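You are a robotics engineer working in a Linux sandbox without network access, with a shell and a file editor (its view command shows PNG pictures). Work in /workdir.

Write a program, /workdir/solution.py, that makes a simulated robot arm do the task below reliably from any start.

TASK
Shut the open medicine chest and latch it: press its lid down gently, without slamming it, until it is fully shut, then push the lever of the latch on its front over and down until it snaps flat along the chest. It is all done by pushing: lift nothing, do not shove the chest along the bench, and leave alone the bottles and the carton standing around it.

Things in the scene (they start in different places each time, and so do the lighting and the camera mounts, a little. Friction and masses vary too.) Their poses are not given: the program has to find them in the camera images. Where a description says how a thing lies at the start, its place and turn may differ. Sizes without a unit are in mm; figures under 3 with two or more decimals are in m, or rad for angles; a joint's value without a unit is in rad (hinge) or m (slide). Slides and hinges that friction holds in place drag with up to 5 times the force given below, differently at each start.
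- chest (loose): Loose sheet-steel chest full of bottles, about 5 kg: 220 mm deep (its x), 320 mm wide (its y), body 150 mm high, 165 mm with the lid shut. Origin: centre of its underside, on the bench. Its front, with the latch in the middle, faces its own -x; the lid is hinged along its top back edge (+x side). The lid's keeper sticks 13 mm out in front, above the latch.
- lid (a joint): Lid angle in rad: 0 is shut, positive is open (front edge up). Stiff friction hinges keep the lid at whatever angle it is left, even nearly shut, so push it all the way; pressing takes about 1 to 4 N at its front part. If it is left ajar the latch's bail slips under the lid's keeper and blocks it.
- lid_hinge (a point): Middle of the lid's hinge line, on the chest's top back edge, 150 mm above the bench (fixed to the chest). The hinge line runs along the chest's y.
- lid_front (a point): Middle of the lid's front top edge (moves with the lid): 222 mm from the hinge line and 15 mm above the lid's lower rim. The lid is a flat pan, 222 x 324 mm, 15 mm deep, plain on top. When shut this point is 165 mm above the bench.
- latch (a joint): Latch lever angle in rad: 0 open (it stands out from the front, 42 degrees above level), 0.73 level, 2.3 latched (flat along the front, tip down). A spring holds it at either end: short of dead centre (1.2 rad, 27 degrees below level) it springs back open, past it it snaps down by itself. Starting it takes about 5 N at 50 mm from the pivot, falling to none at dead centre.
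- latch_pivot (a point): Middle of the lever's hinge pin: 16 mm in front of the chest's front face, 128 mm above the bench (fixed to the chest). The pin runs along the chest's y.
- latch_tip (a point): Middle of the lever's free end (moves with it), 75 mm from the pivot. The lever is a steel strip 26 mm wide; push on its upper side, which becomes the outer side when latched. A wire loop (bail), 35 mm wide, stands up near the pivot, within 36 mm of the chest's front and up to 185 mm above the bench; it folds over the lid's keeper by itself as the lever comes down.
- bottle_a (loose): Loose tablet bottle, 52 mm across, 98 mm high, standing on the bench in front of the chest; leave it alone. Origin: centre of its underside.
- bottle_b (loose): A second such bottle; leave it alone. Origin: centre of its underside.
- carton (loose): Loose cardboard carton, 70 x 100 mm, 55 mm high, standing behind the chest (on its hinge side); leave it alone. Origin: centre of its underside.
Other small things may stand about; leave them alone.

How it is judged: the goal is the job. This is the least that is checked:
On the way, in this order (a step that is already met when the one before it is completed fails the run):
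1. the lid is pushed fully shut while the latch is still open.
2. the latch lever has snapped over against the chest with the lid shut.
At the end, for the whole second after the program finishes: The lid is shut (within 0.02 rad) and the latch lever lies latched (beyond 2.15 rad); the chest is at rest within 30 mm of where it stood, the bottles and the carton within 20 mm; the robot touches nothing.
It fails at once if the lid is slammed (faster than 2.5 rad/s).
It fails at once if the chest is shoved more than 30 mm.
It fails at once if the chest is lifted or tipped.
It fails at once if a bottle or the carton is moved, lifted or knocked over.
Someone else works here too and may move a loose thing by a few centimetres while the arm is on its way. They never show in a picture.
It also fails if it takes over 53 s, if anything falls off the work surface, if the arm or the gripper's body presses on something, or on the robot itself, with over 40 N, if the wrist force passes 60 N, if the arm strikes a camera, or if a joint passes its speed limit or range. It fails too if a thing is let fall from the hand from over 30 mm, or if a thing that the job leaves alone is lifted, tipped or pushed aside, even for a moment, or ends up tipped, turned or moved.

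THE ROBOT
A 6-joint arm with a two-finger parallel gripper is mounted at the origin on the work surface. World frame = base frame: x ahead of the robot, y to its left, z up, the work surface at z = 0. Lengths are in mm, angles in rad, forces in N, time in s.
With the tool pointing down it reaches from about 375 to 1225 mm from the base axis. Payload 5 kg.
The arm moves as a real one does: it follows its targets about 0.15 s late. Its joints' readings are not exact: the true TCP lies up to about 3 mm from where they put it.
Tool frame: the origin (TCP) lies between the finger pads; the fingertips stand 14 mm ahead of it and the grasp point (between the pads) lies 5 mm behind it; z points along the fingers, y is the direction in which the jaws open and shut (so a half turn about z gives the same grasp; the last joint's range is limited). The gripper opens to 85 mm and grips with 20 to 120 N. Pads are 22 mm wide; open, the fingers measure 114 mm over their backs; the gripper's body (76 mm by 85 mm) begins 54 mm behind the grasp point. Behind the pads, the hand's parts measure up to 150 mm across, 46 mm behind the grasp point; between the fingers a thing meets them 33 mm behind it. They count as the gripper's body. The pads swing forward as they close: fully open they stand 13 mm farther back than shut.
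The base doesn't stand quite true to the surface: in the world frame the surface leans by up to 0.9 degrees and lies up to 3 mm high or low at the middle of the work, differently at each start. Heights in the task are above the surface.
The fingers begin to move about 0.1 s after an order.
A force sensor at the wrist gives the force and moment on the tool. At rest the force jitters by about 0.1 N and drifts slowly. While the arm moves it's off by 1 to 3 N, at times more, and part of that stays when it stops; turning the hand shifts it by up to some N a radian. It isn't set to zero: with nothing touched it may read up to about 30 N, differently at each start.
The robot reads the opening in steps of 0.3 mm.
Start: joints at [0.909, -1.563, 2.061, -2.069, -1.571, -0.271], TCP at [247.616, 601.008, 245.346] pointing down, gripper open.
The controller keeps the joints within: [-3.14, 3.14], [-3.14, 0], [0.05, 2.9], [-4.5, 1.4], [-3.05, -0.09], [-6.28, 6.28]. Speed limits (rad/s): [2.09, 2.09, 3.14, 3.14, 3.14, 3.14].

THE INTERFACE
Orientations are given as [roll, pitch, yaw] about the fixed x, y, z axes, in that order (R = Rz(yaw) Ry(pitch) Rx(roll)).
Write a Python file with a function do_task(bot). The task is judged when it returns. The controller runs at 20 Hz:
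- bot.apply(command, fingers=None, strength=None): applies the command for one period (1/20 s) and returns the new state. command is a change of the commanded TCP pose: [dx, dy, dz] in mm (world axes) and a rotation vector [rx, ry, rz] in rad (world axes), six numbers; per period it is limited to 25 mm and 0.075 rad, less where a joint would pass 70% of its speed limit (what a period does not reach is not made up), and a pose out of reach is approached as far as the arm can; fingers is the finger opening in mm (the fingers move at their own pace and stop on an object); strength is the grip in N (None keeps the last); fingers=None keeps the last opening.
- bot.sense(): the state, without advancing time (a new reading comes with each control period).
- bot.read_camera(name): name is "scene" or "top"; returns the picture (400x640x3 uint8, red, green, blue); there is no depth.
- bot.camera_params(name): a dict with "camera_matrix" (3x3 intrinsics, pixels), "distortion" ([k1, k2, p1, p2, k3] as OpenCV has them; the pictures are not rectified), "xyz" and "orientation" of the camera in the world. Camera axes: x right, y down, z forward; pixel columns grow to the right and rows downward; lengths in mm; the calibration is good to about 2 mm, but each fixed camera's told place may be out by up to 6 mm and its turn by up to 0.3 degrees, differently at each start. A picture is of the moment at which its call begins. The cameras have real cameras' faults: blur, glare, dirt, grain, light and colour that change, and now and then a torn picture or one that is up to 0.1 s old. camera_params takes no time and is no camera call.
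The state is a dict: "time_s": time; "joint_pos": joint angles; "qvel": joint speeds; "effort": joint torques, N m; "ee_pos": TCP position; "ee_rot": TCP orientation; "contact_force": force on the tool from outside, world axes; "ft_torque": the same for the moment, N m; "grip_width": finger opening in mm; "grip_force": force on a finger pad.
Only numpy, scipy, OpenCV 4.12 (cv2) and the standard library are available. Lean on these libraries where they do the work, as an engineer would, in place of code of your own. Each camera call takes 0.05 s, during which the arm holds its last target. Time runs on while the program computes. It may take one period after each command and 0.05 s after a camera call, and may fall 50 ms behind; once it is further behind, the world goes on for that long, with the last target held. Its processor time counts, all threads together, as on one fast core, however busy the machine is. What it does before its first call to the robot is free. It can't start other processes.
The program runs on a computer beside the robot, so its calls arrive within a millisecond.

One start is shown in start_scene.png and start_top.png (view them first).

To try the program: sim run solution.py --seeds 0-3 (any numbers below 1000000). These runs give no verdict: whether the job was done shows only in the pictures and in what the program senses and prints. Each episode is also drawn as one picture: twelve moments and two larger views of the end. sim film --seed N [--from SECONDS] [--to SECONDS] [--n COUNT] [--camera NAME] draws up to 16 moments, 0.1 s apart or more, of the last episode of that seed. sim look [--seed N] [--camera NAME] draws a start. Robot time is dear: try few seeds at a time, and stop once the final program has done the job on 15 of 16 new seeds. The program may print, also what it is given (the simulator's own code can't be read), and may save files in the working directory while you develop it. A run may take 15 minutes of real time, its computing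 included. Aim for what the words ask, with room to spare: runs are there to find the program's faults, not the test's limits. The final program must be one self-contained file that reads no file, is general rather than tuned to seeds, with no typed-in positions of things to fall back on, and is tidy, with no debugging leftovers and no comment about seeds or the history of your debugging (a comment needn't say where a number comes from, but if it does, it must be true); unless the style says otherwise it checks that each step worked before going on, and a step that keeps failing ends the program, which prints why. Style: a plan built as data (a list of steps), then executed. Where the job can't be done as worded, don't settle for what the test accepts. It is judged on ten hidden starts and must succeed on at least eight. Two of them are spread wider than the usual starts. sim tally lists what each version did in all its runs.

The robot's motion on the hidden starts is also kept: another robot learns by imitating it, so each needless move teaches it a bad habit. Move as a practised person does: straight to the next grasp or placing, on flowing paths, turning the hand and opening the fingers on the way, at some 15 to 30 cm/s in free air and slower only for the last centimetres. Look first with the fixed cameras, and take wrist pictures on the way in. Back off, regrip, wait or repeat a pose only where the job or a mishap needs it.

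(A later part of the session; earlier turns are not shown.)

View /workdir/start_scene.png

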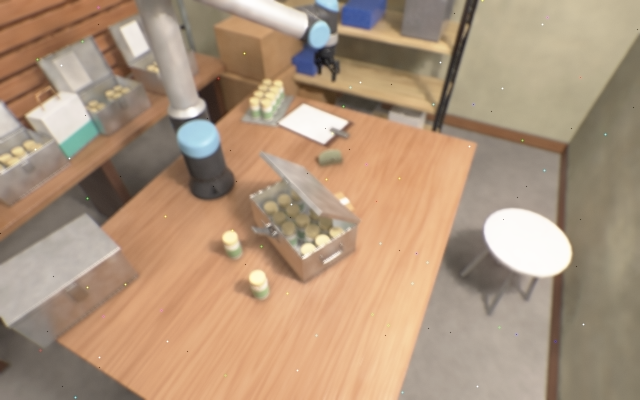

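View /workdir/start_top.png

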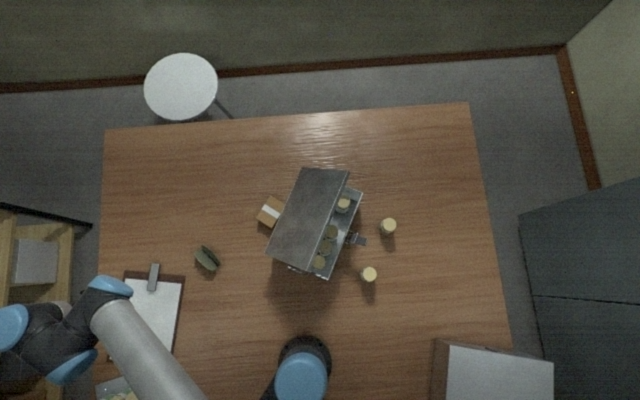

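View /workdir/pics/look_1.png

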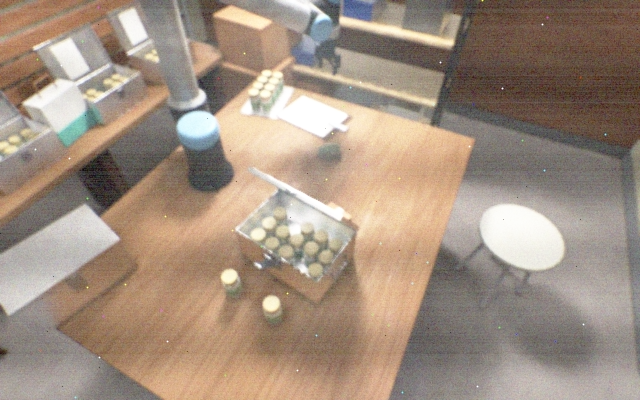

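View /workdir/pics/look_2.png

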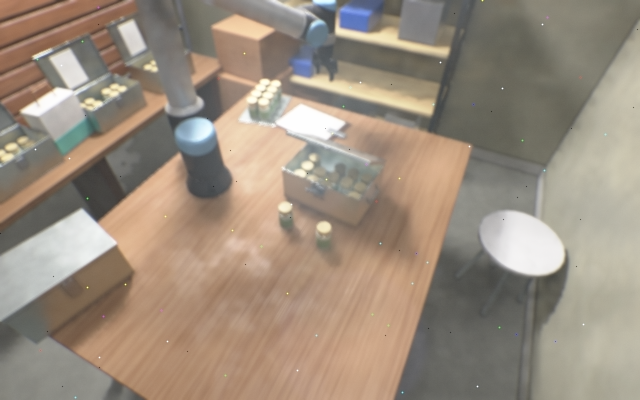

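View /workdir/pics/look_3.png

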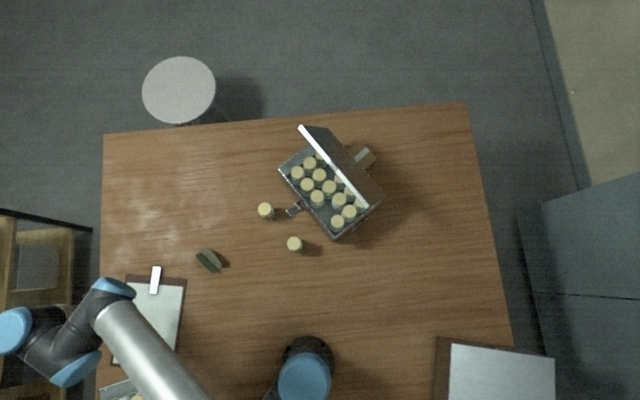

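```bash
cd /workdir; mkdir -p data; cat > capture.py <<'E'
import numpy as np, pickle, time, os
def do_task(bot):
    d={'state':bot.sense()}
    for c in ('scene','top'):
        d[c+'_p']=bot.camera_params(c); d[c]=[]
    for i in range(4):
        for c in ('scene','top'): d[c].append(bot.read_camera(c))
    n=len(os.listdir('/workdir/data'))
    pickle.dump(d,open('/workdir/data/c%03d_%d.pkl'%(n,os.getpid()),'wb'))
    print(n,d['scene_p'],d['top_p'],bot.sense())
E
time sim run capture.py --seeds 0-3; ls data pics
```

```text
seed 0: ran (1.7 s)
  peaks (forces smoothed over 0.04 s; joint_speed as a share of its limit): {'wrist_N': 0.03, 'joint_speed': 0.0}
  printed:
    0 {'camera_matrix': array([[361.75833333,   0.        , 316.23333333],
           [  0.        , 361.30833333, 201.15      ],
           [  0.        ,   0.        ,   1.        ]]), 'distortion': array([-0.05518,  0.06231, -0.00017,  0.00153, -0.02112]), 'xyz': array([ 875.15676277, -777.42171807, 1078.32156009]), 'orientation': array([-2.41640576, -0.00322111,  0.46122791])} {'camera_matrix': array([[366.26666667,   0.        , 319.5       ],
           [  0.        , 366.26666667, 199.5       ],
           [  0.        ,   0.        ,   1.        ]]), 'distortion': array([-0.05,  0.06,  0.  ,  0.  ,  0.  ]), 'xyz': array([ 298.79838388, -105.73936086, 1367.4757289 ]), 'orientation': array([-2.93042146,  0.01054336, -1.59554682])} {'time_s': 0.4, 'joint_pos': array([ 0.90898587, -1.56331609,  2.06119995, -2.06880922, -1.57079454,
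           -0.27099951]), 'qvel': array([ 0.00080519, -0.00067085, -0.00189961,  0.00075289, -0.00145723,
            0.00080182]), 'effort': array([-3.01767285e-02, -4.27108540e+01, -4.12557982e+01, -4.09446869e+00,
           -1.60291650e-02,  1.55111070e-02]), 'ee_pos': array([247.62378929, 601.00646609, 245.35736324]), 'ee_rot': array([ 3.14155983e+00, -1.24803087e-04,  1.17998538e+00]), 'contact_force': array([  7.09534861,  13.88098166, -23.06460423]), 'ft_torque': array([ 0.34284865, -0.42516768, -0.14565488]), 'grip_force': 0.0, 'grip_width': 85.412}
seed 1: ran (1.7 s)
  peaks (forces smoothed over 0.04 s; joint_speed as a share of its limit): {'wrist_N': 0.04, 'joint_speed': 0.0}
  printed:
    1 {'camera_matrix': array([[361.75833333,   0.        , 316.23333333],
           [  0.        , 361.30833333, 201.15      ],
           [  0.        ,   0.        ,   1.        ]]), 'distortion': array([-0.05518,  0.06231, -0.00017,  0.00153, -0.02112]), 'xyz': array([ 890.59045832, -788.95417569, 1039.25210152]), 'orientation': array([-2.38132523,  0.00510141,  0.45392532])} {'camera_matrix': array([[366.26666667,   0.        , 319.5       ],
           [  0.        , 366.26666667, 199.5       ],
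           [  0.        ,   0.        ,   1.        ]]), 'distortion': array([-0.05,  0.06,  0.  ,  0.  ,  0.  ]), 'xyz': array([ 298.17694421,  -82.60879234, 1388.88303544]), 'orientation': array([-2.93490346,  0.00828241, -1.61014711])} {'time_s': 0.4, 'joint_pos': array([ 0.90897552, -1.56330797,  2.06119414, -2.06880809, -1.57082728,
           -0.27099782]), 'qvel': array([-8.67152607e-04, -8.89256183e-04,  1.23288249e-03,  1.35468661e-05,
            8.91492034e-04,  1.10641946e-03]), 'effort': array([-6.76425508e-01, -4.16221841e+01, -4.15921301e+01, -4.11189062e+00,
           -3.43469441e-02,  2.07798581e-03]), 'ee_pos': array([247.63923061, 601.00103384, 245.35575342]), 'ee_rot': array([ 3.14152921e+00, -1.12724053e-04,  1.17997334e+00]), 'contact_force': array([  2.31916962, -12.89920822,  -5.96482676]), 'ft_torque': array([-0.14137143,  0.05147111, -0.15948264]), 'grip_force': 0.0, 'grip_width': 85.412}
seed 2: ran (1.7 s)
  peaks (forces smoothed over 0.04 s; joint_speed as a share of its limit): {'wrist_N': 0.03, 'joint_speed': 0.0}
  printed:
    2 {'camera_matrix': array([[361.75833333,   0.        , 316.23333333],
           [  0.        , 361.30833333, 201.15      ],
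           [  0.        ,   0.        ,   1.        ]]), 'distortion': array([-0.05518,  0.06231, -0.00017,  0.00153, -0.02112]), 'xyz': array([ 891.3661196 , -773.31044658, 1060.47212987]), 'orientation': array([-2.41955162,  0.00964703,  0.45977643])} {'camera_matrix': array([[366.26666667,   0.        , 319.5       ],
           [  0.        , 366.26666667, 199.5       ],
           [  0.        ,   0.        ,   1.        ]]), 'distortion': array([-0.05,  0.06,  0.  ,  0.  ,  0.  ]), 'xyz': array([ 288.69698639,  -81.26720359, 1390.09466683]), 'orientation': array([-2.92368131,  0.00813162, -1.67069251])} {'time_s': 0.4, 'joint_pos': array([ 0.90900714, -1.56328685,  2.06120839, -2.06878958, -1.57078946,
           -0.27098614]), 'qvel': array([-0.00072983,  0.00108806, -0.00086094,  0.00072993,  0.00138526,
           -0.00099   ]), 'effort': array([ 1.39231025e-01, -4.29655758e+01, -4.11899441e+01, -4.09623280e+00,
           -9.24891025e-03, -6.72352253e-03]), 'ee_pos': array([247.60488353, 601.00615245, 245.33144448]), 'ee_rot': array([ 3.14158007e+00, -7.09350166e-05,  1.17999329e+00]), 'contact_force': array([ -0.36532809,  -5.17772076, -19.65975416]), 'ft_torque': array([ 0.17309089,  0.26861427, -0.07048324]), 'grip_force': 0.0, 'grip_width': 85.412}
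seed 3: ran (1.7 s)
  peaks (forces smoothed over 0.04 s; joint_speed as a share of its limit): {'wrist_N': 0.01, 'joint_speed': 0.0}
  printed:
    3 {'camera_matrix': array([[361.75833333,   0.        , 316.23333333],
           [  0.        , 361.30833333, 201.15      ],
           [  0.        ,   0.        ,   1.        ]]), 'distortion': array([-0.05518,  0.06231, -0.00017,  0.00153, -0.02112]), 'xyz': array([ 877.49439683, -782.29209616, 1068.31336716]), 'orientation': array([-2.42530372, -0.01163751,  0.46854247])} {'camera_matrix': array([[366.26666667,   0.        , 319.5       ],
           [  0.        , 366.26666667, 199.5       ],
           [  0.        ,   0.        ,   1.        ]]), 'distortion': array([-0.05,  0.06,  0.  ,  0.  ,  0.  ]), 'xyz': array([ 284.71354369,  -89.59131454, 1386.13420148]), 'orientation': array([-2.94093242,  0.00951097, -1.54764933])} {'time_s': 0.4, 'joint_pos': array([ 0.90902747, -1.563299  ,  2.06118814, -2.06881476, -1.57081245,
           -0.27100385]), 'qvel': array([-0.0012008 ,  0.0003577 , -0.00016328, -0.00088491,  0.00075716,
           -0.00037561]), 'effort': array([ 7.81696686e-01, -4.31548146e+01, -4.11277064e+01, -4.07298270e+00,
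            2.02924080e-02, -2.81769966e-03]), 'ee_pos': array([247.60828554, 601.02091418, 245.35466521]), 'ee_rot': array([ 3.14154251e+00, -1.20257319e-04,  1.18003132e+00]), 'contact_force': array([ 6.40836148, -0.28637105,  0.38189584]), 'ft_torque': array([ 0.00638382, -0.08122353, -0.04580112]), 'grip_force': 0.0, 'grip_width': 85.412}
4 run
data:
c000_1075.pkl
c001_1077.pkl
c002_1076.pkl
c003_1079.pkl

pics:
look_1.png
look_2.png
look_3.png

real	0m4.801s
user	0m0.026s
sys	0m0.000s
```

```bash
cd /workdir; for i in 0 1 2 3; do mv data/c00${i}_* data/s$i.pkl; done; sed -i '/print/d' capture.py; for s in $(seq 4 23); do sim run capture.py --seeds $s >/dev/null; mv data/c0* data/s$s.pkl; done; ls data
cat > dev.py <<'E'
import numpy as np, cv2, pickle
from scipy.spatial.transform import Rotation as Ro
def load(s): return pickle.load(open(f'/workdir/data/s{s}.pkl','rb'))
def proj(p,P):
    R=Ro.from_euler('xyz',p['orientation']).as_matrix()
    Q=(np.asarray(P,float).reshape(-1,3)-p['xyz'])@R
    return cv2.projectPoints(Q,np.zeros(3),np.zeros(3),p['camera_matrix'],p['distortion'])[0][:,0]
E
python3 - <<'E'
from dev import *
for k in range(2):
    T=[]
    for s in range(12*k,12*k+12):
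        d=load(s)
        T.append(np.hstack([np.median(d['top'],0)[70:330,190:450],np.median(d['scene'],0)[90:350,180:440]]).astype(np.uint8))
    M=np.vstack([np.hstack(T[i:i+3]) for i in range(0,12,3)])
    cv2.imwrite(f'pics/m{k}.png',M[...,::-1])
E
```

View /workdir/pics/m0.png

View /workdir/pics/m1.png

```text
s0.pkl
s1.pkl
s10.pkl
s11.pkl
s12.pkl
s13.pkl
s14.pkl
s15.pkl
s16.pkl
s17.pkl
s18.pkl
s19.pkl
s2.pkl
s20.pkl
s21.pkl
s22.pkl
s23.pkl
s3.pkl
s4.pkl
s5.pkl
s6.pkl
s7.pkl
s8.pkl
s9.pkl
```

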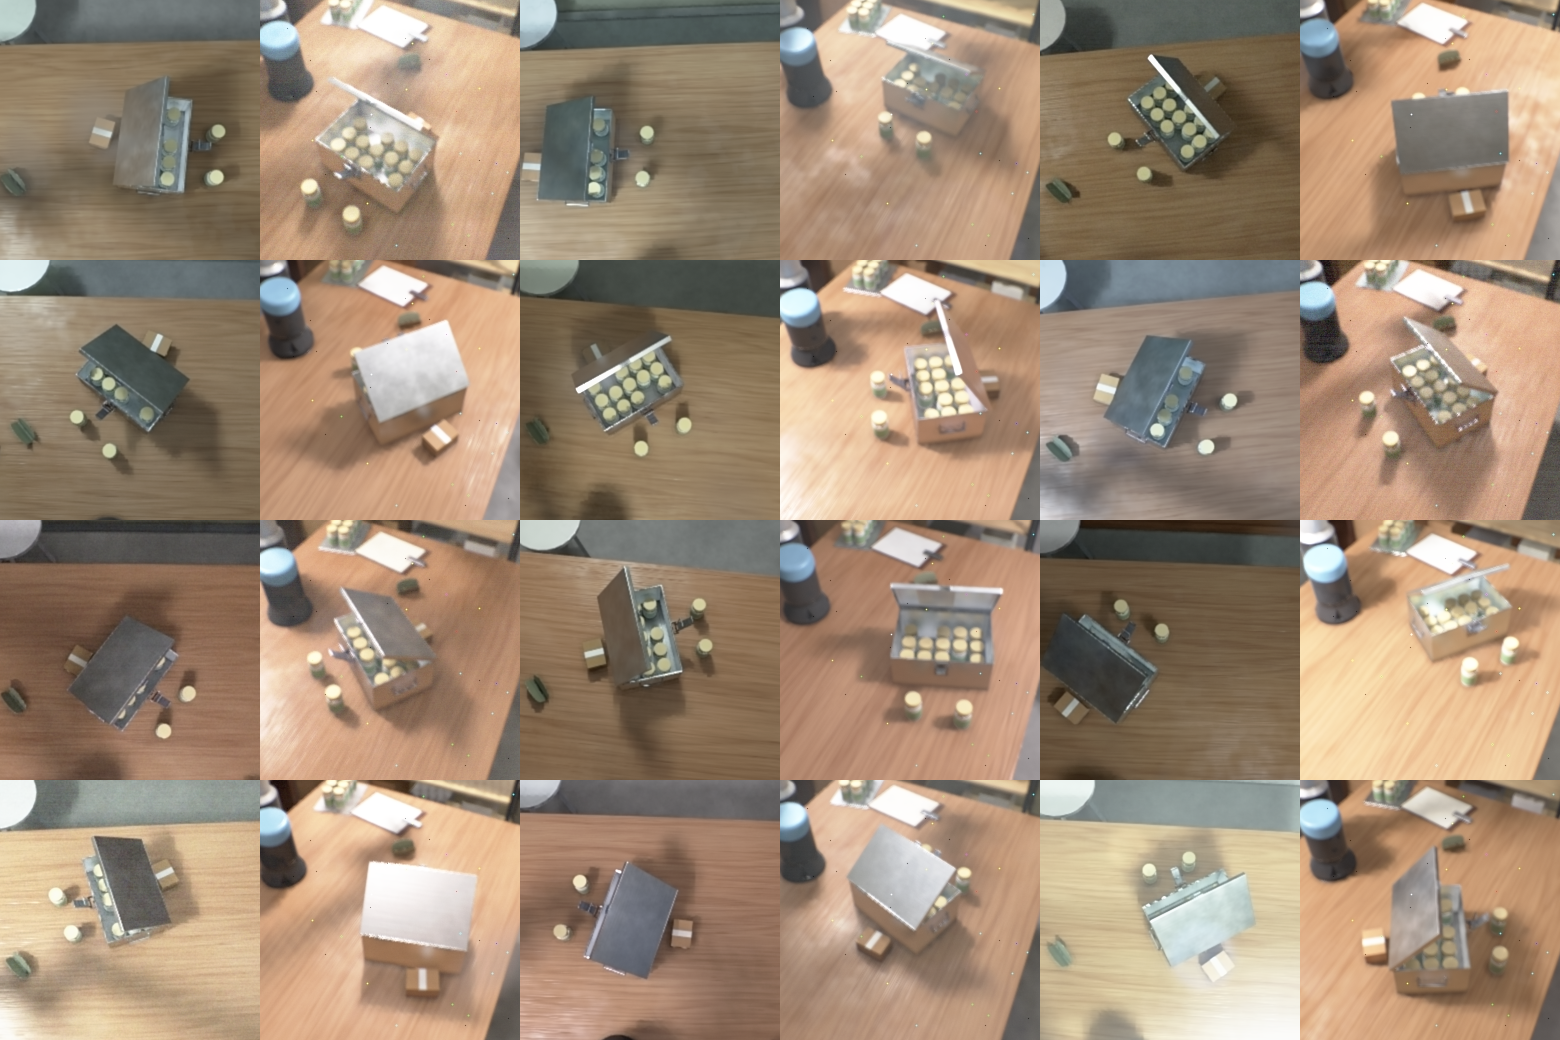

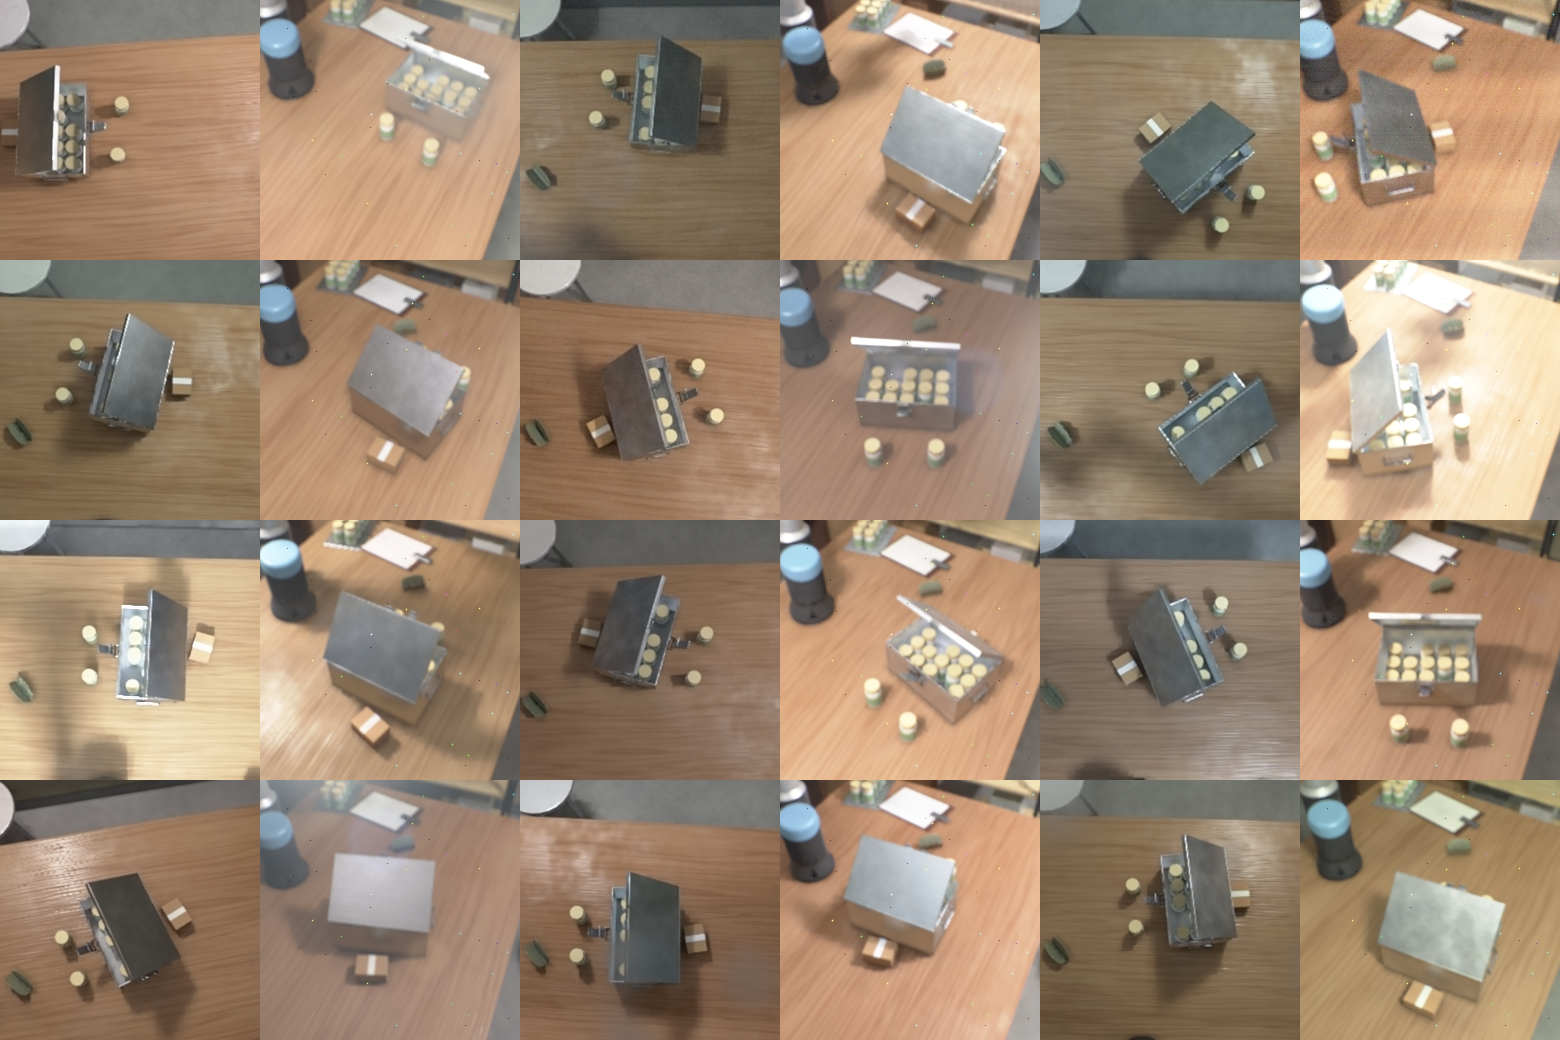

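```bash
cd /workdir; python3 - <<'E'
from dev import *
T=[]
for s,c,(u,v) in [(4,'top',(295,190)),(4,'scene',(345,205)),(7,'top',(315,185)),(7,'scene',(345,215)),(0,'top',(350,205)),(17,'scene',(325,230))]:
    d=load(s); im=np.median(d[c],0).astype(np.uint8)
    T.append(cv2.resize(im[v-85:v+85,u-85:u+85],None,fx=3,fy=3,interpolation=cv2.INTER_CUBIC))
cv2.imwrite('pics/z.png',np.vstack([np.hstack(T[:3]),np.hstack(T[3:])])[...,::-1])
# frame-to-frame differences
for s in range(24):
    d=load(s)
    print(s,[[round(float(np.abs(cv2.blur(f,(3,3)).astype(float)-cv2.blur(np.median(d[c],0),(3,3))).mean()),1) for f in d[c]] for c in ('top','scene')])
# FK check
q=load(0)['state']['joint_pos']
for nm,(d1,a2,a3,d4,d5,d6) in dict(ur10e=(180.7,-612.7,-571.55,174.15,119.85,116.55),ur10=(127.3,-612,-572.3,163.941,115.7,92.2),ur5e=(162.5,-425,-392.2,133.3,99.7,99.6)).items():
    T=np.diag([-1.,-1,1,1])
    for th,d,a,al in zip(q,(d1,0,0,d4,d5,d6),(0,a2,a3,0,0,0),(np.pi/2,0,0,np.pi/2,-np.pi/2,0)):
        c,s_,ca,sa=np.cos(th),np.sin(th),np.cos(al),np.sin(al)
        T=T@np.array([[c,-s_*ca,s_*sa,a*c],[s_,c*ca,-c*sa,a*s_],[0,sa,ca,d],[0,0,0,1]])
    print(nm,T.round(2))
E
```

View /workdir/pics/z.png

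```text
0 [[0.3, 0.3, 0.3, 0.3], [8.8, 5.8, 5.6, 8.3]]
1 [[0.3, 0.3, 0.3, 0.3], [2.4, 5.1, 2.6, 3.1]]
2 [[2.2, 1.6, 1.6, 2.1], [1.9, 1.3, 1.2, 2.1]]
3 [[0.5, 0.4, 0.4, 0.5], [2.2, 1.4, 1.9, 2.6]]
4 [[3.6, 2.1, 2.2, 3.2], [4.6, 2.9, 3.6, 4.7]]
5 [[0.3, 0.3, 0.3, 0.3], [2.3, 2.5, 4.9, 7.0]]
6 [[3.2, 2.0, 2.2, 2.8], [0.9, 1.6, 1.8, 5.3]]
7 [[0.5, 0.4, 0.4, 0.6], [0.7, 4.0, 0.6, 1.5]]
8 [[3.5, 2.5, 2.3, 4.0], [0.7, 3.3, 5.1, 0.7]]
9 [[2.0, 2.0, 2.0, 2.0], [0.5, 1.6, 0.5, 1.3]]
10 [[0.4, 0.4, 0.4, 0.4], [0.5, 0.5, 0.5, 1.9]]
11 [[16.5, 10.3, 10.9, 16.5], [1.8, 2.7, 1.7, 2.1]]
12 [[0.4, 0.4, 0.4, 0.4], [1.9, 0.8, 0.5, 0.8]]
13 [[1.2, 1.1, 1.1, 1.1], [4.4, 0.6, 0.6, 0.7]]
14 [[10.5, 6.9, 6.9, 11.3], [13.0, 8.6, 8.7, 13.3]]
15 [[0.3, 0.3, 0.3, 0.3], [1.6, 1.4, 5.0, 2.2]]
16 [[1.2, 1.2, 1.2, 1.2], [5.9, 3.4, 1.0, 1.3]]
17 [[2.9, 2.0, 1.8, 3.3], [1.9, 1.2, 1.3, 1.9]]
18 [[0.4, 0.4, 0.4, 0.4], [7.7, 4.5, 4.5, 7.0]]
19 [[0.3, 0.3, 0.3, 0.3], [0.8, 0.6, 0.7, 0.8]]
20 [[16.0, 9.6, 10.6, 15.5], [0.3, 6.0, 0.3, 3.4]]
21 [[0.7, 0.5, 0.5, 0.7], [0.5, 0.5, 0.3, 4.5]]
22 [[12.4, 7.0, 7.7, 11.3], [0.3, 2.5, 0.3, 0.3]]
23 [[0.3, 0.3, 0.3, 0.3], [3.9, 1.0, 7.4, 1.0]]
ur10e [[ 9.2000e-01 -3.8000e-01  0.0000e+00  2.4769e+02]
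 [-3.8000e-01 -9.2000e-01  0.0000e+00  6.0134e+02]
 [ 0.0000e+00 -0.0000e+00 -1.0000e+00  4.0387e+02]
 [ 0.0000e+00  0.0000e+00  0.0000e+00  1.0000e+00]]
ur10 [[ 9.2000e-01 -3.8000e-01  0.0000e+00  2.5359e+02]
 [-3.8000e-01 -9.2000e-01  0.0000e+00  5.9230e+02]
 [ 0.0000e+00 -0.0000e+00 -1.0000e+00  3.7376e+02]
 [ 0.0000e+00  0.0000e+00  0.0000e+00  1.0000e+00]]
ur5e [[ 9.2000e-01 -3.8000e-01  0.0000e+00  1.6983e+02]
 [-3.8000e-01 -9.2000e-01  0.0000e+00  4.3492e+02]
 [ 0.0000e+00 -0.0000e+00 -1.0000e+00  3.0058e+02]
 [ 0.0000e+00  0.0000e+00  0.0000e+00  1.0000e+00]]
```

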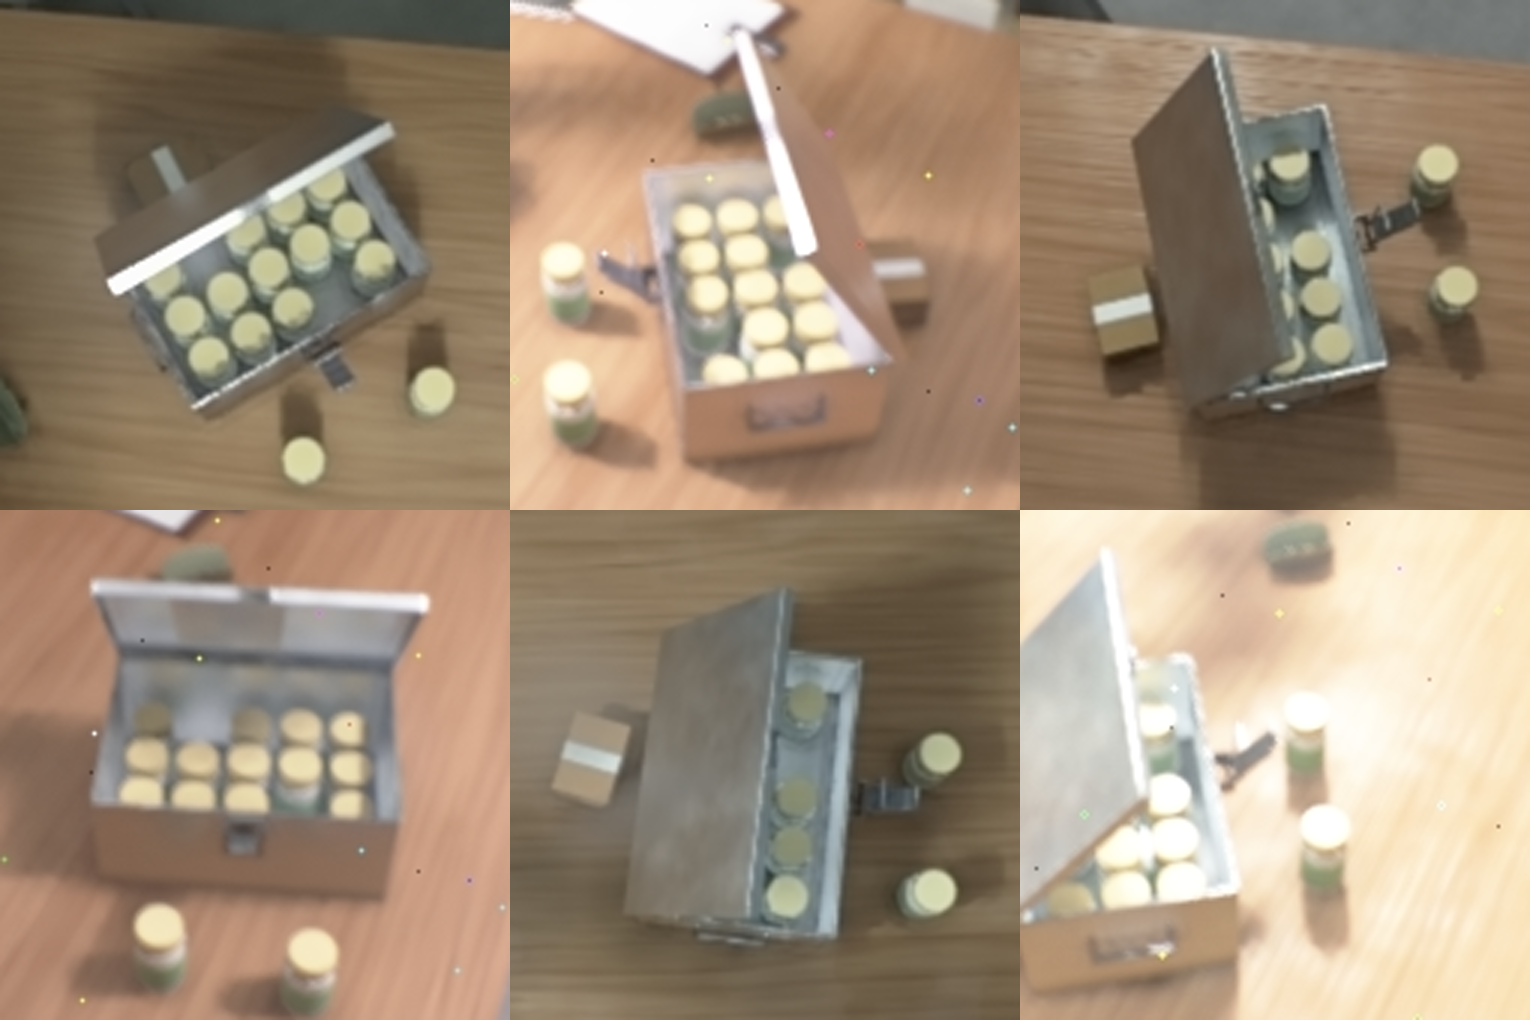

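```bash
cd /workdir; cat > vision.py <<'E'
from collections import namedtuple

import cv2
import numpy as np
from scipy.spatial.transform import Rotation

# ---------------------------------------------------------------- the chest
# Chest frame: origin under its centre, front towards -x. Lengths in mm.
HALF_DEPTH, HALF_WIDTH, BODY_HEIGHT = 110.0, 160.0, 150.0
LID_LENGTH, LID_HALF_WIDTH, LID_DEPTH = 222.0, 162.0, 15.0
HINGE = np.array([HALF_DEPTH, 0.0, BODY_HEIGHT])
PIVOT = np.array([-HALF_DEPTH - 16.0, 0.0, 128.0])
LEVER_LENGTH, LEVER_HALF_WIDTH, LEVER_RISE = 75.0, 13.0, np.radians(42.0)
BODY_BOX = np.array([[-HALF_DEPTH, -HALF_WIDTH, 0.0], [HALF_DEPTH, HALF_WIDTH, BODY_HEIGHT]])
LID_BOX = np.array([[-LID_LENGTH, -LID_HALF_WIDTH, 0.0], [0.0, LID_HALF_WIDTH, LID_DEPTH]])

Chest = namedtuple("Chest", "x y yaw lid")


def turn(axis, angles):
    """Rotation matrices (N, 3, 3) about one axis."""
    return Rotation.from_euler(axis, np.reshape(angles, (-1, 1))).as_matrix()


def box_edges(box, skip_shorter=30.0):
    corners = [np.array([box[i, 0], box[j, 1], box[k, 2]]) for i, j, k in np.ndindex(2, 2, 2)]
    return [(a, b) for n, a in enumerate(corners) for b in corners[n + 1:]
            if np.count_nonzero(a != b) == 1 and np.linalg.norm(a - b) > skip_shorter]


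def lever_edges(start=25.0):
    along = np.array([-np.cos(LEVER_RISE), 0.0, np.sin(LEVER_RISE)])
    side = np.array([0.0, LEVER_HALF_WIDTH, 0.0])
    root, tip = PIVOT + start * along, PIVOT + LEVER_LENGTH * along
    return [(root + side, tip + side), (root - side, tip - side), (tip - side, tip + side)]


class Outline:
    """Short pieces of edge, some fixed to the chest's body and some to its lid."""

    def __init__(self, body_edges, lid_edges, spacing):
        middles, steps, on_lid = [], [], []
        for edges, flag in ((body_edges, False), (lid_edges, True)):
            for a, b in edges:
                n = max(1, round(np.linalg.norm(b - a) / spacing))
                middles += [a + (b - a) * (i + 0.5) / n for i in range(n)]
                steps += [(b - a) / n] * n
                on_lid += [flag] * n
        self.middles, self.steps = np.array(middles), np.array(steps)
        self.on_lid = np.array(on_lid)[:, None]

    def place(self, poses):
        """Middles and extents (N, P, 3) in the chest frame, for N poses."""
        swing = turn("y", poses[:, 3]).transpose(0, 2, 1)
        return (np.where(self.on_lid, self.middles @ swing + HINGE, self.middles),
                np.where(self.on_lid, self.steps @ swing, self.steps))


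CHEST_EDGES = box_edges(BODY_BOX) + lever_edges(), box_edges(LID_BOX)
COARSE, FINE = Outline(*CHEST_EDGES, 55.0), Outline(*CHEST_EDGES, 14.0)


def behind_box(points, eye, box):
    """Whether the box lies between each point and the eye."""
    ray = eye - points
    ray[ray == 0.0] = 1e-9
    a, b = (box[0] + 0.5 - points) / ray, (box[1] - 0.5 - points) / ray
    enter, leave = np.minimum(a, b).max(-1), np.maximum(a, b).min(-1)
    return leave > np.maximum(enter, 0.0)


# ------------------------------------------------------------------ the arm
# Denavit-Hartenberg rows (d, a, alpha) of a UR10e, which fit the arm's readings.
ARM_DH = ((180.7, 0.0, np.pi / 2), (0.0, -612.7, 0.0), (0.0, -571.55, 0.0),
          (174.15, 0.0, np.pi / 2), (119.85, 0.0, -np.pi / 2), (116.55, 0.0, 0.0))


def arm_capsules(joints):
    """The arm and hand as (start, end, radius) capsules, to mask them in pictures."""
    frame, frames = np.diag([-1.0, -1.0, 1.0, 1.0]), []
    for angle, (d, a, alpha) in zip(joints, ARM_DH):
        link = np.eye(4)
        link[:3, :3] = Rotation.from_euler("ZX", [angle, alpha]).as_matrix()
        link[:3, 3] = a * np.cos(angle), a * np.sin(angle), d
        frame = frame @ link
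        frames.append(frame)
    shoulder, elbow, wrist1, wrist2, wrist3, flange = (f[:3, 3] for f in frames)
    out, down, tool = frames[0][:3, 2], frames[3][:3, 2], frames[5][:3, 2]
    return [(np.zeros(3), shoulder, 100.0), (shoulder, shoulder + 190 * out, 95.0),
            (shoulder + 176 * out, elbow + 176 * out, 70.0), (elbow + 190 * out, elbow + 20 * out, 75.0),
            (elbow + 39 * out, wrist1 + 39 * out, 55.0), (wrist1 + 20 * out, wrist2, 58.0),
            (wrist2 - 20 * down, wrist3, 56.0), (wrist3 - 25 * tool, flange + 70 * tool, 56.0),
            (flange + 70 * tool, flange + 140 * tool, 42.0)]


# ------------------------------------------------------------------- vision
BINS = 12               # edge directions told apart
EDGE_SCALE = 3.0        # colour gradient (Lab units a pixel) that counts as half an edge
CLUTTER = 0.25          # edge strength that a wrongly placed outline collects anyway
CAMERA_SLACK = 1.3      # pixels by which a camera's calibration is typically out


class Camera:
    def __init__(self, bot, name):
        params = bot.camera_params(name)
        self.bot, self.name = bot, name
        self.matrix = np.asarray(params["camera_matrix"], float)
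        self.eye = np.asarray(params["xyz"], float)
        self.to_pixels = Rotation.from_euler("xyz", params["orientation"]).as_matrix() @ self.matrix.T
        self.maps = cv2.initUndistortRectifyMap(self.matrix, np.asarray(params["distortion"], float),
                                                None, self.matrix, (640, 400), cv2.CV_32FC1)

    def project(self, points):
        """Pixels in the undistorted picture, and depths."""
        h = (points - self.eye) @ self.to_pixels
        return h[..., :2] / h[..., 2:], h[..., 2]

    def snap(self):
        joints = self.bot.sense()["joint_pos"]
        return View(self, self.bot.read_camera(self.name), joints)


class View:
    """One picture, with the arm masked out."""

    def __init__(self, camera, picture, joints):
        self.camera = camera
        median = cv2.medianBlur(picture, 3)
        picture = np.where(cv2.absdiff(picture, median) > 45, median, picture)  # hot pixels
        picture = cv2.remap(picture, *camera.maps, cv2.INTER_LINEAR, borderMode=cv2.BORDER_REPLICATE)
        self.lab = cv2.cvtColor(picture.astype(np.float32) / 255, cv2.COLOR_RGB2Lab)
        self.free = np.ones(picture.shape[:2], np.uint8)
        for a, b, radius in arm_capsules(joints):
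            pixels, depths = camera.project(np.linspace(a, b, 12))
            for (u, v), depth in zip(pixels, depths):
                cv2.circle(self.free, (round(u), round(v)), round(radius * camera.matrix[0, 0] / depth), 0, -1)

    def focus(self, x, y, reach=420.0):
        """Work out the edge strength, by direction, in a window round a place on the bench."""
        centre, depth = self.camera.project(np.array([x, y, BODY_HEIGHT]))
        half = round(reach * self.camera.matrix[0, 0] / depth)
        self.corner, self.size = np.round(centre) - half, 2 * half + 1
        shift = np.hstack([np.eye(2), -self.corner[:, None]])
        lab = cv2.warpAffine(self.lab, shift, (self.size,) * 2, borderMode=cv2.BORDER_REPLICATE)
        self.clear = cv2.warpAffine(self.free, shift, (self.size,) * 2).astype(np.float32)
        lab = cv2.GaussianBlur(lab, (0, 0), 0.7) * np.float32([45.0 / lab[..., 0].mean(), 2.0, 2.0])
        gx = cv2.Scharr(lab, cv2.CV_32F, 1, 0, scale=1 / 32)
        gy = cv2.Scharr(lab, cv2.CV_32F, 0, 1, scale=1 / 32)
        total = np.ones((1, 3), np.float32)
        cos2, sin2 = cv2.transform(gx * gx - gy * gy, total), cv2.transform(2 * gx * gy, total)
        bias = 0.5 * np.hypot(cos2, sin2)
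        self.edges = np.empty((BINS, self.size, self.size), np.float32)
        for n in range(BINS):
            angle = 2 * np.pi * n / BINS
            across = np.sqrt(2 * np.maximum(float(np.cos(angle)) * cos2 + float(np.sin(angle)) * sin2 - bias, 0))
            self.edges[n] = across / (across + EDGE_SCALE)
        self.evidence = {}

    def outline(self, outline, poses):
        """Where each piece shows in the window: pixel, normal, direction bin, visible length."""
        local, steps = outline.place(poses)
        spin = turn("z", poses[:, 2])
        origin = np.column_stack([poses[:, :2], np.zeros(len(poses))])[:, None]
        eye, swing = (self.camera.eye - origin) @ spin, turn("y", poses[:, 3])
        hidden = (behind_box(local, eye, BODY_BOX)
                  | behind_box((local - HINGE) @ swing, (eye - HINGE) @ swing, LID_BOX))
        spin = spin.transpose(0, 2, 1)
        world = local @ spin + origin
        pixels = self.camera.project(world)[0]
        along = self.camera.project(world + steps @ spin)[0] - pixels
        length = np.linalg.norm(along, axis=-1) + 1e-9
        normal = along[..., ::-1] * [-1, 1] / length[..., None]
        bins = np.round(np.arctan2(normal[..., 1], normal[..., 0]) * BINS / np.pi).astype(int) % BINS
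        return world, pixels - self.corner, normal, bins, length * ~hidden

    def lookup(self, stack, pixels, bins, interpolation=cv2.INTER_LINEAR):
        """Values of a stack of direction maps at pixels (P, M, 2)."""
        pixels = np.clip(pixels, 0, self.size - 1).astype(np.float32)
        pixels[..., 1] += (bins * self.size)[:, None].astype(np.float32)
        return cv2.remap(stack.reshape(-1, self.size), pixels, None, interpolation)

    def support(self, poses, shifts, tolerance):
        """Edge evidence (N, M) for N poses, each moved along the bench by M shifts."""
        if tolerance not in self.evidence:
            disc = cv2.getStructuringElement(cv2.MORPH_ELLIPSE, (2 * tolerance + 1,) * 2)
            self.evidence[tolerance] = np.array(
                [(cv2.blur(cv2.dilate(e, disc), (3, 3)) - CLUTTER) * self.clear for e in self.edges])
        world, pixels, _, bins, length = self.outline(COARSE, poses)
        rates = np.stack([self.camera.project(world + d)[0] - self.corner - pixels for d in np.eye(3)[:2]], -2)
        pixels, rates, shifts = (a.astype(np.float32) for a in (pixels, rates, shifts))
        scores = []
        for p, rate, b, weight in zip(pixels, rates, bins, length):
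            seen = weight > 0
            moved = p[seen, None] + shifts @ rate[seen]
            scores.append(weight[seen] @ self.lookup(self.evidence[tolerance], moved, b[seen], cv2.INTER_NEAREST))
        return np.array(scores)


def grid(*axes):
    return np.stack(np.meshgrid(*axes, indexing="ij"), -1).reshape(-1, len(axes))


def search(views, x, y, reach, step, yaws, lids, tolerance, keep=1):
    """The best poses on a grid round (x, y), each with its own yaw and lid angle."""
    poses = grid([x], [y], yaws, lids)
    shifts = grid(*[np.arange(-reach, reach + 0.1, step)] * 2)
    scores = sum(view.support(poses, shifts, tolerance) for view in views)
    best = np.argsort(-scores.max(1))[:keep]
    return [poses[n] + [*shifts[scores[n].argmax()], 0, 0] for n in best]


def refine(views, pose, lid_known=False):
    """Pull the outline onto the nearest edges, letting each picture slip by its calibration error.

    Returns the pose and the mean edge strength along the visible outline."""
    deltas = np.array([1.0, 1.0, 0.005, 0.005])
    across = np.linspace(-4.0, 4.0, 33)
    unknowns = np.concatenate([pose, np.zeros(2 * len(views))])
    slack = np.r_[0, 0, 0, 0, np.full(2 * len(views), CAMERA_SLACK ** -2)]
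    damping = np.r_[1e-3, 1e-3, 10.0, 1e12 if lid_known else 10.0, np.zeros(2 * len(views))]
    for width in (3.0, 2.5, 2.0, 1.5, 1.2, 1.2):
        normal_matrix, gradient = np.diag(slack + damping), -slack * unknowns
        strength = extent = 0.0
        for n, view in enumerate(views):
            slip = slice(4 + 2 * n, 6 + 2 * n)
            _, pixels, normal, bins, length = view.outline(FINE, unknowns[:4] + np.vstack([np.zeros(4), np.diag(deltas)]))
            normal, bins, here = normal[0], bins[0], pixels[0] + unknowns[slip]
            length = length[0] * view.lookup(view.clear, here[:, None], 0 * bins)[:, 0]
            profile = view.lookup(view.edges, here[:, None] + across[:, None] * normal[:, None], bins)
            peaks = profile * (profile >= cv2.dilate(profile, np.ones((1, 3), np.uint8)))
            peaks = peaks * np.exp(-0.5 * (across / width) ** 2)
            miss, weight = across[peaks.argmax(1)], length * peaks.max(1) ** 2
            weight /= 1 + (2 * miss / width) ** 2
            jacobian = np.zeros((len(here), len(unknowns)))
            jacobian[:, :4] = ((pixels[1:] - pixels[0]) * normal).sum(-1).T / deltas
            jacobian[:, slip] = normal
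            normal_matrix += jacobian.T @ (weight[:, None] * jacobian)
            gradient += jacobian.T @ (weight * miss)
            strength += length @ profile[:, len(across) // 2]
            extent += length.sum()
        unknowns += np.linalg.solve(normal_matrix, gradient)
    refine.slip = unknowns[4:]
    return Chest(*unknowns[:4]), strength / max(extent, 1.0), strength - CLUTTER * extent


def likely_places(view, count=3):
    """Places within the arm's reach where a chest-sized patch differs in colour from the bench."""
    cell = 10.0
    xs, ys = np.arange(0.0, 1400.0, cell), np.arange(-1000.0, 1000.0, cell)
    points = grid(xs, ys, [BODY_HEIGHT]).reshape(len(xs), len(ys), 3)
    pixels = view.camera.project(points)[0].astype(np.float32)
    lab = cv2.remap(cv2.blur(view.lab, (3, 3)), pixels, None, cv2.INTER_LINEAR, borderMode=cv2.BORDER_REPLICATE)
    free = cv2.remap(view.free, pixels, None, cv2.INTER_NEAREST) > 0
    radius = np.hypot(points[..., 0], points[..., 1])
    colour = lab[..., 1:] / (lab[..., :1] + 16.0)
    bench = np.median(colour[free & (radius < 800)], axis=0)
    odd = np.clip(2 * np.linalg.norm(colour - bench, axis=-1) / np.linalg.norm(bench), 0, 1) * free
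    blob = cv2.GaussianBlur(odd, (0, 0), 80 / cell) - cv2.GaussianBlur(odd, (0, 0), 160 / cell)
    peaks = (blob >= cv2.dilate(blob, np.ones((15, 15), np.uint8))) & (radius > 300) & (radius < 1150) & free
    return points[peaks][np.argsort(-blob[peaks])[:count], :2]


def find_chest(views):
    out = []
    for x, y in likely_places(views[0]):
        for view in views:
            view.focus(x, y)
        rough = search(views, x, y, 105, 15, np.radians(np.arange(0, 360, 6)), np.arange(0.3, 1.55, 0.15), 2, keep=6)
        fits = [refine(views, search(views, p[0], p[1], 15, 5, p[2] + np.linspace(-0.08, 0.08, 5),
                                     p[3] + np.linspace(-0.1, 0.1, 5), 1)[0]) + (refine.slip,) for p in rough]
        out.append(((x,y),sorted(fits, key=lambda f: -f[2])))
    return out
E
cat > tv.py <<'E'
import sys,time
from dev import *
import vision as V
cv2.setNumThreads(1)
class Bot:
    def __init__(s,d,i=0): s.d=d; s.i=i
    def camera_params(s,n): return s.d[n+'_p']
    def read_camera(s,n): return s.d[n][s.i]
    def sense(s): return s.d['state']
def draw(v,pose,slip=(0,0),z=2,half=90):
    im=(cv2.cvtColor(v.lab,cv2.COLOR_Lab2BGR)*255).astype(np.uint8); im[v.free==0]//=2
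    _,px,_,_,L=v.outline(V.FINE,np.array([pose])); px=px[0]+v.corner+slip
    c=v.camera.project(np.array([pose[0],pose[1],150]))[0].round()-half
    im=cv2.warpAffine(im,np.array([[z,0,-c[0]*z],[0,z,-c[1]*z]],float),(2*half*z,)*2,flags=cv2.INTER_CUBIC)
    for p in px[L[0]>0]:
        u,w=((p-c)*z).round().astype(int); cv2.circle(im,(int(u),int(w)),1,(0,0,255),-1)
    return im
if __name__=='__main__':
  T=[]
  for s in range(24):
    b=Bot(load(s)); t=time.process_time()
    vs=[V.Camera(b,n).snap() for n in('top','scene')]
    o=V.find_chest(vs); t=time.process_time()-t
    f=o[0][1][0]
    print(s,round(t,2),o[0][0],np.round(f[0],2),round(f[1],2),[int(g[2]) for g in o[0][1]],f[3].round(1),[(round(k[1][0][1],2),int(k[1][0][2])) for k in o[1:]])
    T.append(np.hstack([draw(v,f[0],f[3][2*i:2*i+2],half=75) for i,v in enumerate(vs)]))
  for k in range(2): cv2.imwrite(f'pics/m{k}.png',np.vstack([np.hstack(T[12*k+i:12*k+i+3]) for i in range(0,12,3)]))
E
OMP_NUM_THREADS=1 python3 tv.py | sed 's/np.float64//g'
```

View /workdir/pics/m0.png

```text
0 1.01 ((260.0), (400.0)) [257.55 386.71   1.39   0.68] 0.27 [20, 12, 2, -14, -39, -71] [ 0.8  0.3  0.8 -1.6] [((0.48), 380), ((0.39), 128)]
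1 0.91 ((490.0), (150.0)) [490.18 165.78   1.5    0.64] 0.46 [312, 311, 297, 297, 232, 141] [-0.9  0.5 -0.   0.9] [((0.41), 170), ((0.28), 29)]
2 0.9 ((600.0), (-130.0)) [ 610.36 -136.59    5.29    1.06] 0.58 [463, 462, 444, 295, 294, 290] [ 0.1 -2.  -0.7  0.7] [((0.31), 61), ((0.38), 124)]
3 0.89 ((560.0), (-90.0)) [577.09 -78.79   5.64   0.7 ] 0.57 [476, 475, 474, 456, 456, 456] [-0.7 -0.2  0.2 -1.1] [((0.32), 78), ((0.42), 202)]
4 0.88 ((560.0), (10.0)) [587.19  -1.88   0.63   1.06] 0.57 [461, 456, 454, 440, 254, 190] [ 0.   0.8 -0.4 -1.8] [((0.29), 33), ((0.41), 154)]
5 0.89 ((280.0), (370.0)) [266.9  376.69   1.38   0.72] 0.28 [38, 37, 34, 21, 6, -16] [-0.1  0.2  0.1  0.7] [((0.44), 197), ((0.5), 393)]
6 0.89 ((480.0), (-80.0)) [486.11 -83.16   0.93   0.6 ] 0.54 [430, 430, 392, 391, 388, 319] [ 0.4  0.6  0.2 -0.7] [((0.32), 79), ((0.4), 152)]
7 0.89 ((560.0), (-80.0)) [607.29 -37.27   1.9    1.05] 0.56 [468, 468, 468, 468, 329, 271] [ 0.1  0.1  0.9 -0.6] [((0.36), 112), ((0.31), 43)]
8 0.87 ((490.0), (120.0)) [503.07 122.64   2.52   0.72] 0.55 [443, 443, 430, 423, 421, 353] [-1.6  1.7  0.4  0.5] [((0.58), 379), ((0.32), 71)]
9 0.87 ((610.0), (-80.0)) [633.75 -68.9    4.98   0.73] 0.59 [415, 415, 371, 367, 367, 310] [ 0.7 -1.2 -1.2 -1.5] [((0.27), 27), ((0.33), 53)]
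10 0.86 ((490.0), (-40.0)) [494.24 -32.32   4.4    0.61] 0.58 [433, 398, 398, 391, 391, 339] [ 1.2  0.9  0.5 -1.7] [((0.32), 89), ((0.43), 191)]
11 0.87 ((0.0), (830.0)) [-1.3740e+01  7.5669e+02  5.3400e+00  6.8000e-01] 0.29 [25, 24, 21, 17, 10, -4] [ 0.4 -0.2 -0.  -1.3] [((0.24), -11), ((0.29), 26)]
12 0.87 ((570.0), (150.0)) [583.39 161.75   1.51   0.82] 0.49 [386, 386, 385, 385, 259, 242] [-0.8  0.   0.1  2.1] [((0.28), 35), ((0.35), 138)]
13 0.87 ((620.0), (-140.0)) [ 661.16 -143.35    4.62    0.81] 0.57 [503, 503, 503, 385, 379, 370] [-1.2  0.3 -1.  -1.6] [((0.26), 17), ((0.33), 44)]
14 0.86 ((440.0), (-160.0)) [ 442.89 -189.61    0.72    0.67] 0.53 [402, 402, 374, 371, 344, 343] [-0.2  0.3 -0.1  0. ] [((0.3), 62), ((0.38), 130)]
15 0.87 ((560.0), (-60.0)) [586.07 -77.44   4.51   0.74] 0.56 [483, 481, 474, 473, 342, 342] [-0.9 -0.3  0.6  0.7] [((0.29), 37), ((0.35), 134)]
16 0.87 ((490.0), (-70.0)) [512.57 -66.36   1.92   0.9 ] 0.55 [452, 451, 450, 450, 349, 180] [ 0.8  0.8  1.5 -0.4] [((0.27), 25), ((0.35), 129)]
17 0.87 ((410.0), (-220.0)) [ 426.51 -228.26    3.8     0.85] 0.53 [411, 411, 396, 396, 293, 282] [-0.9  0.4  1.5  1.1] [((0.26), 13), ((0.42), 192)]
18 0.88 ((520.0), (-150.0)) [ 524.83 -141.87    4.68    0.95] 0.56 [485, 480, 480, 374, 264, 263] [ 1.  -0.1  1.   1. ] [((0.32), 70), ((0.34), 82)]
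19 0.88 ((600.0), (-50.0)) [625.45 -60.08   1.27   0.77] 0.57 [514, 513, 511, 510, 495, 284] [-1.3 -0.8 -1.4 -0.9] [((0.32), 69), ((0.4), 146)]
20 0.89 ((540.0), (-120.0)) [ 544.94 -126.49    1.97    0.99] 0.56 [476, 475, 475, 475, 475, 314] [ 0.6 -0.1  0.4  1.3] [((0.41), 144), ((0.29), 24)]
21 0.89 ((480.0), (-100.0)) [509.73 -85.68   4.98   0.6 ] 0.54 [426, 425, 425, 397, 324, 290] [-1.7  0.5 -1.4 -1.4] [((0.32), 82), ((0.39), 128)]
22 0.91 ((470.0), (-60.0)) [470.26 -60.39   4.76   0.77] 0.6 [524, 520, 452, 452, 396, 394] [ 0.1 -0.6  0.7 -1.1] [((0.31), 57), ((0.39), 137)]
23 0.93 ((550.0), (-180.0)) [ 589.45 -181.16    4.84    0.84] 0.59 [559, 557, 557, 450, 449, 421] [ 0.4  0.1  0.4 -2.6] [((0.33), 82), ((0.53), 335)]
```

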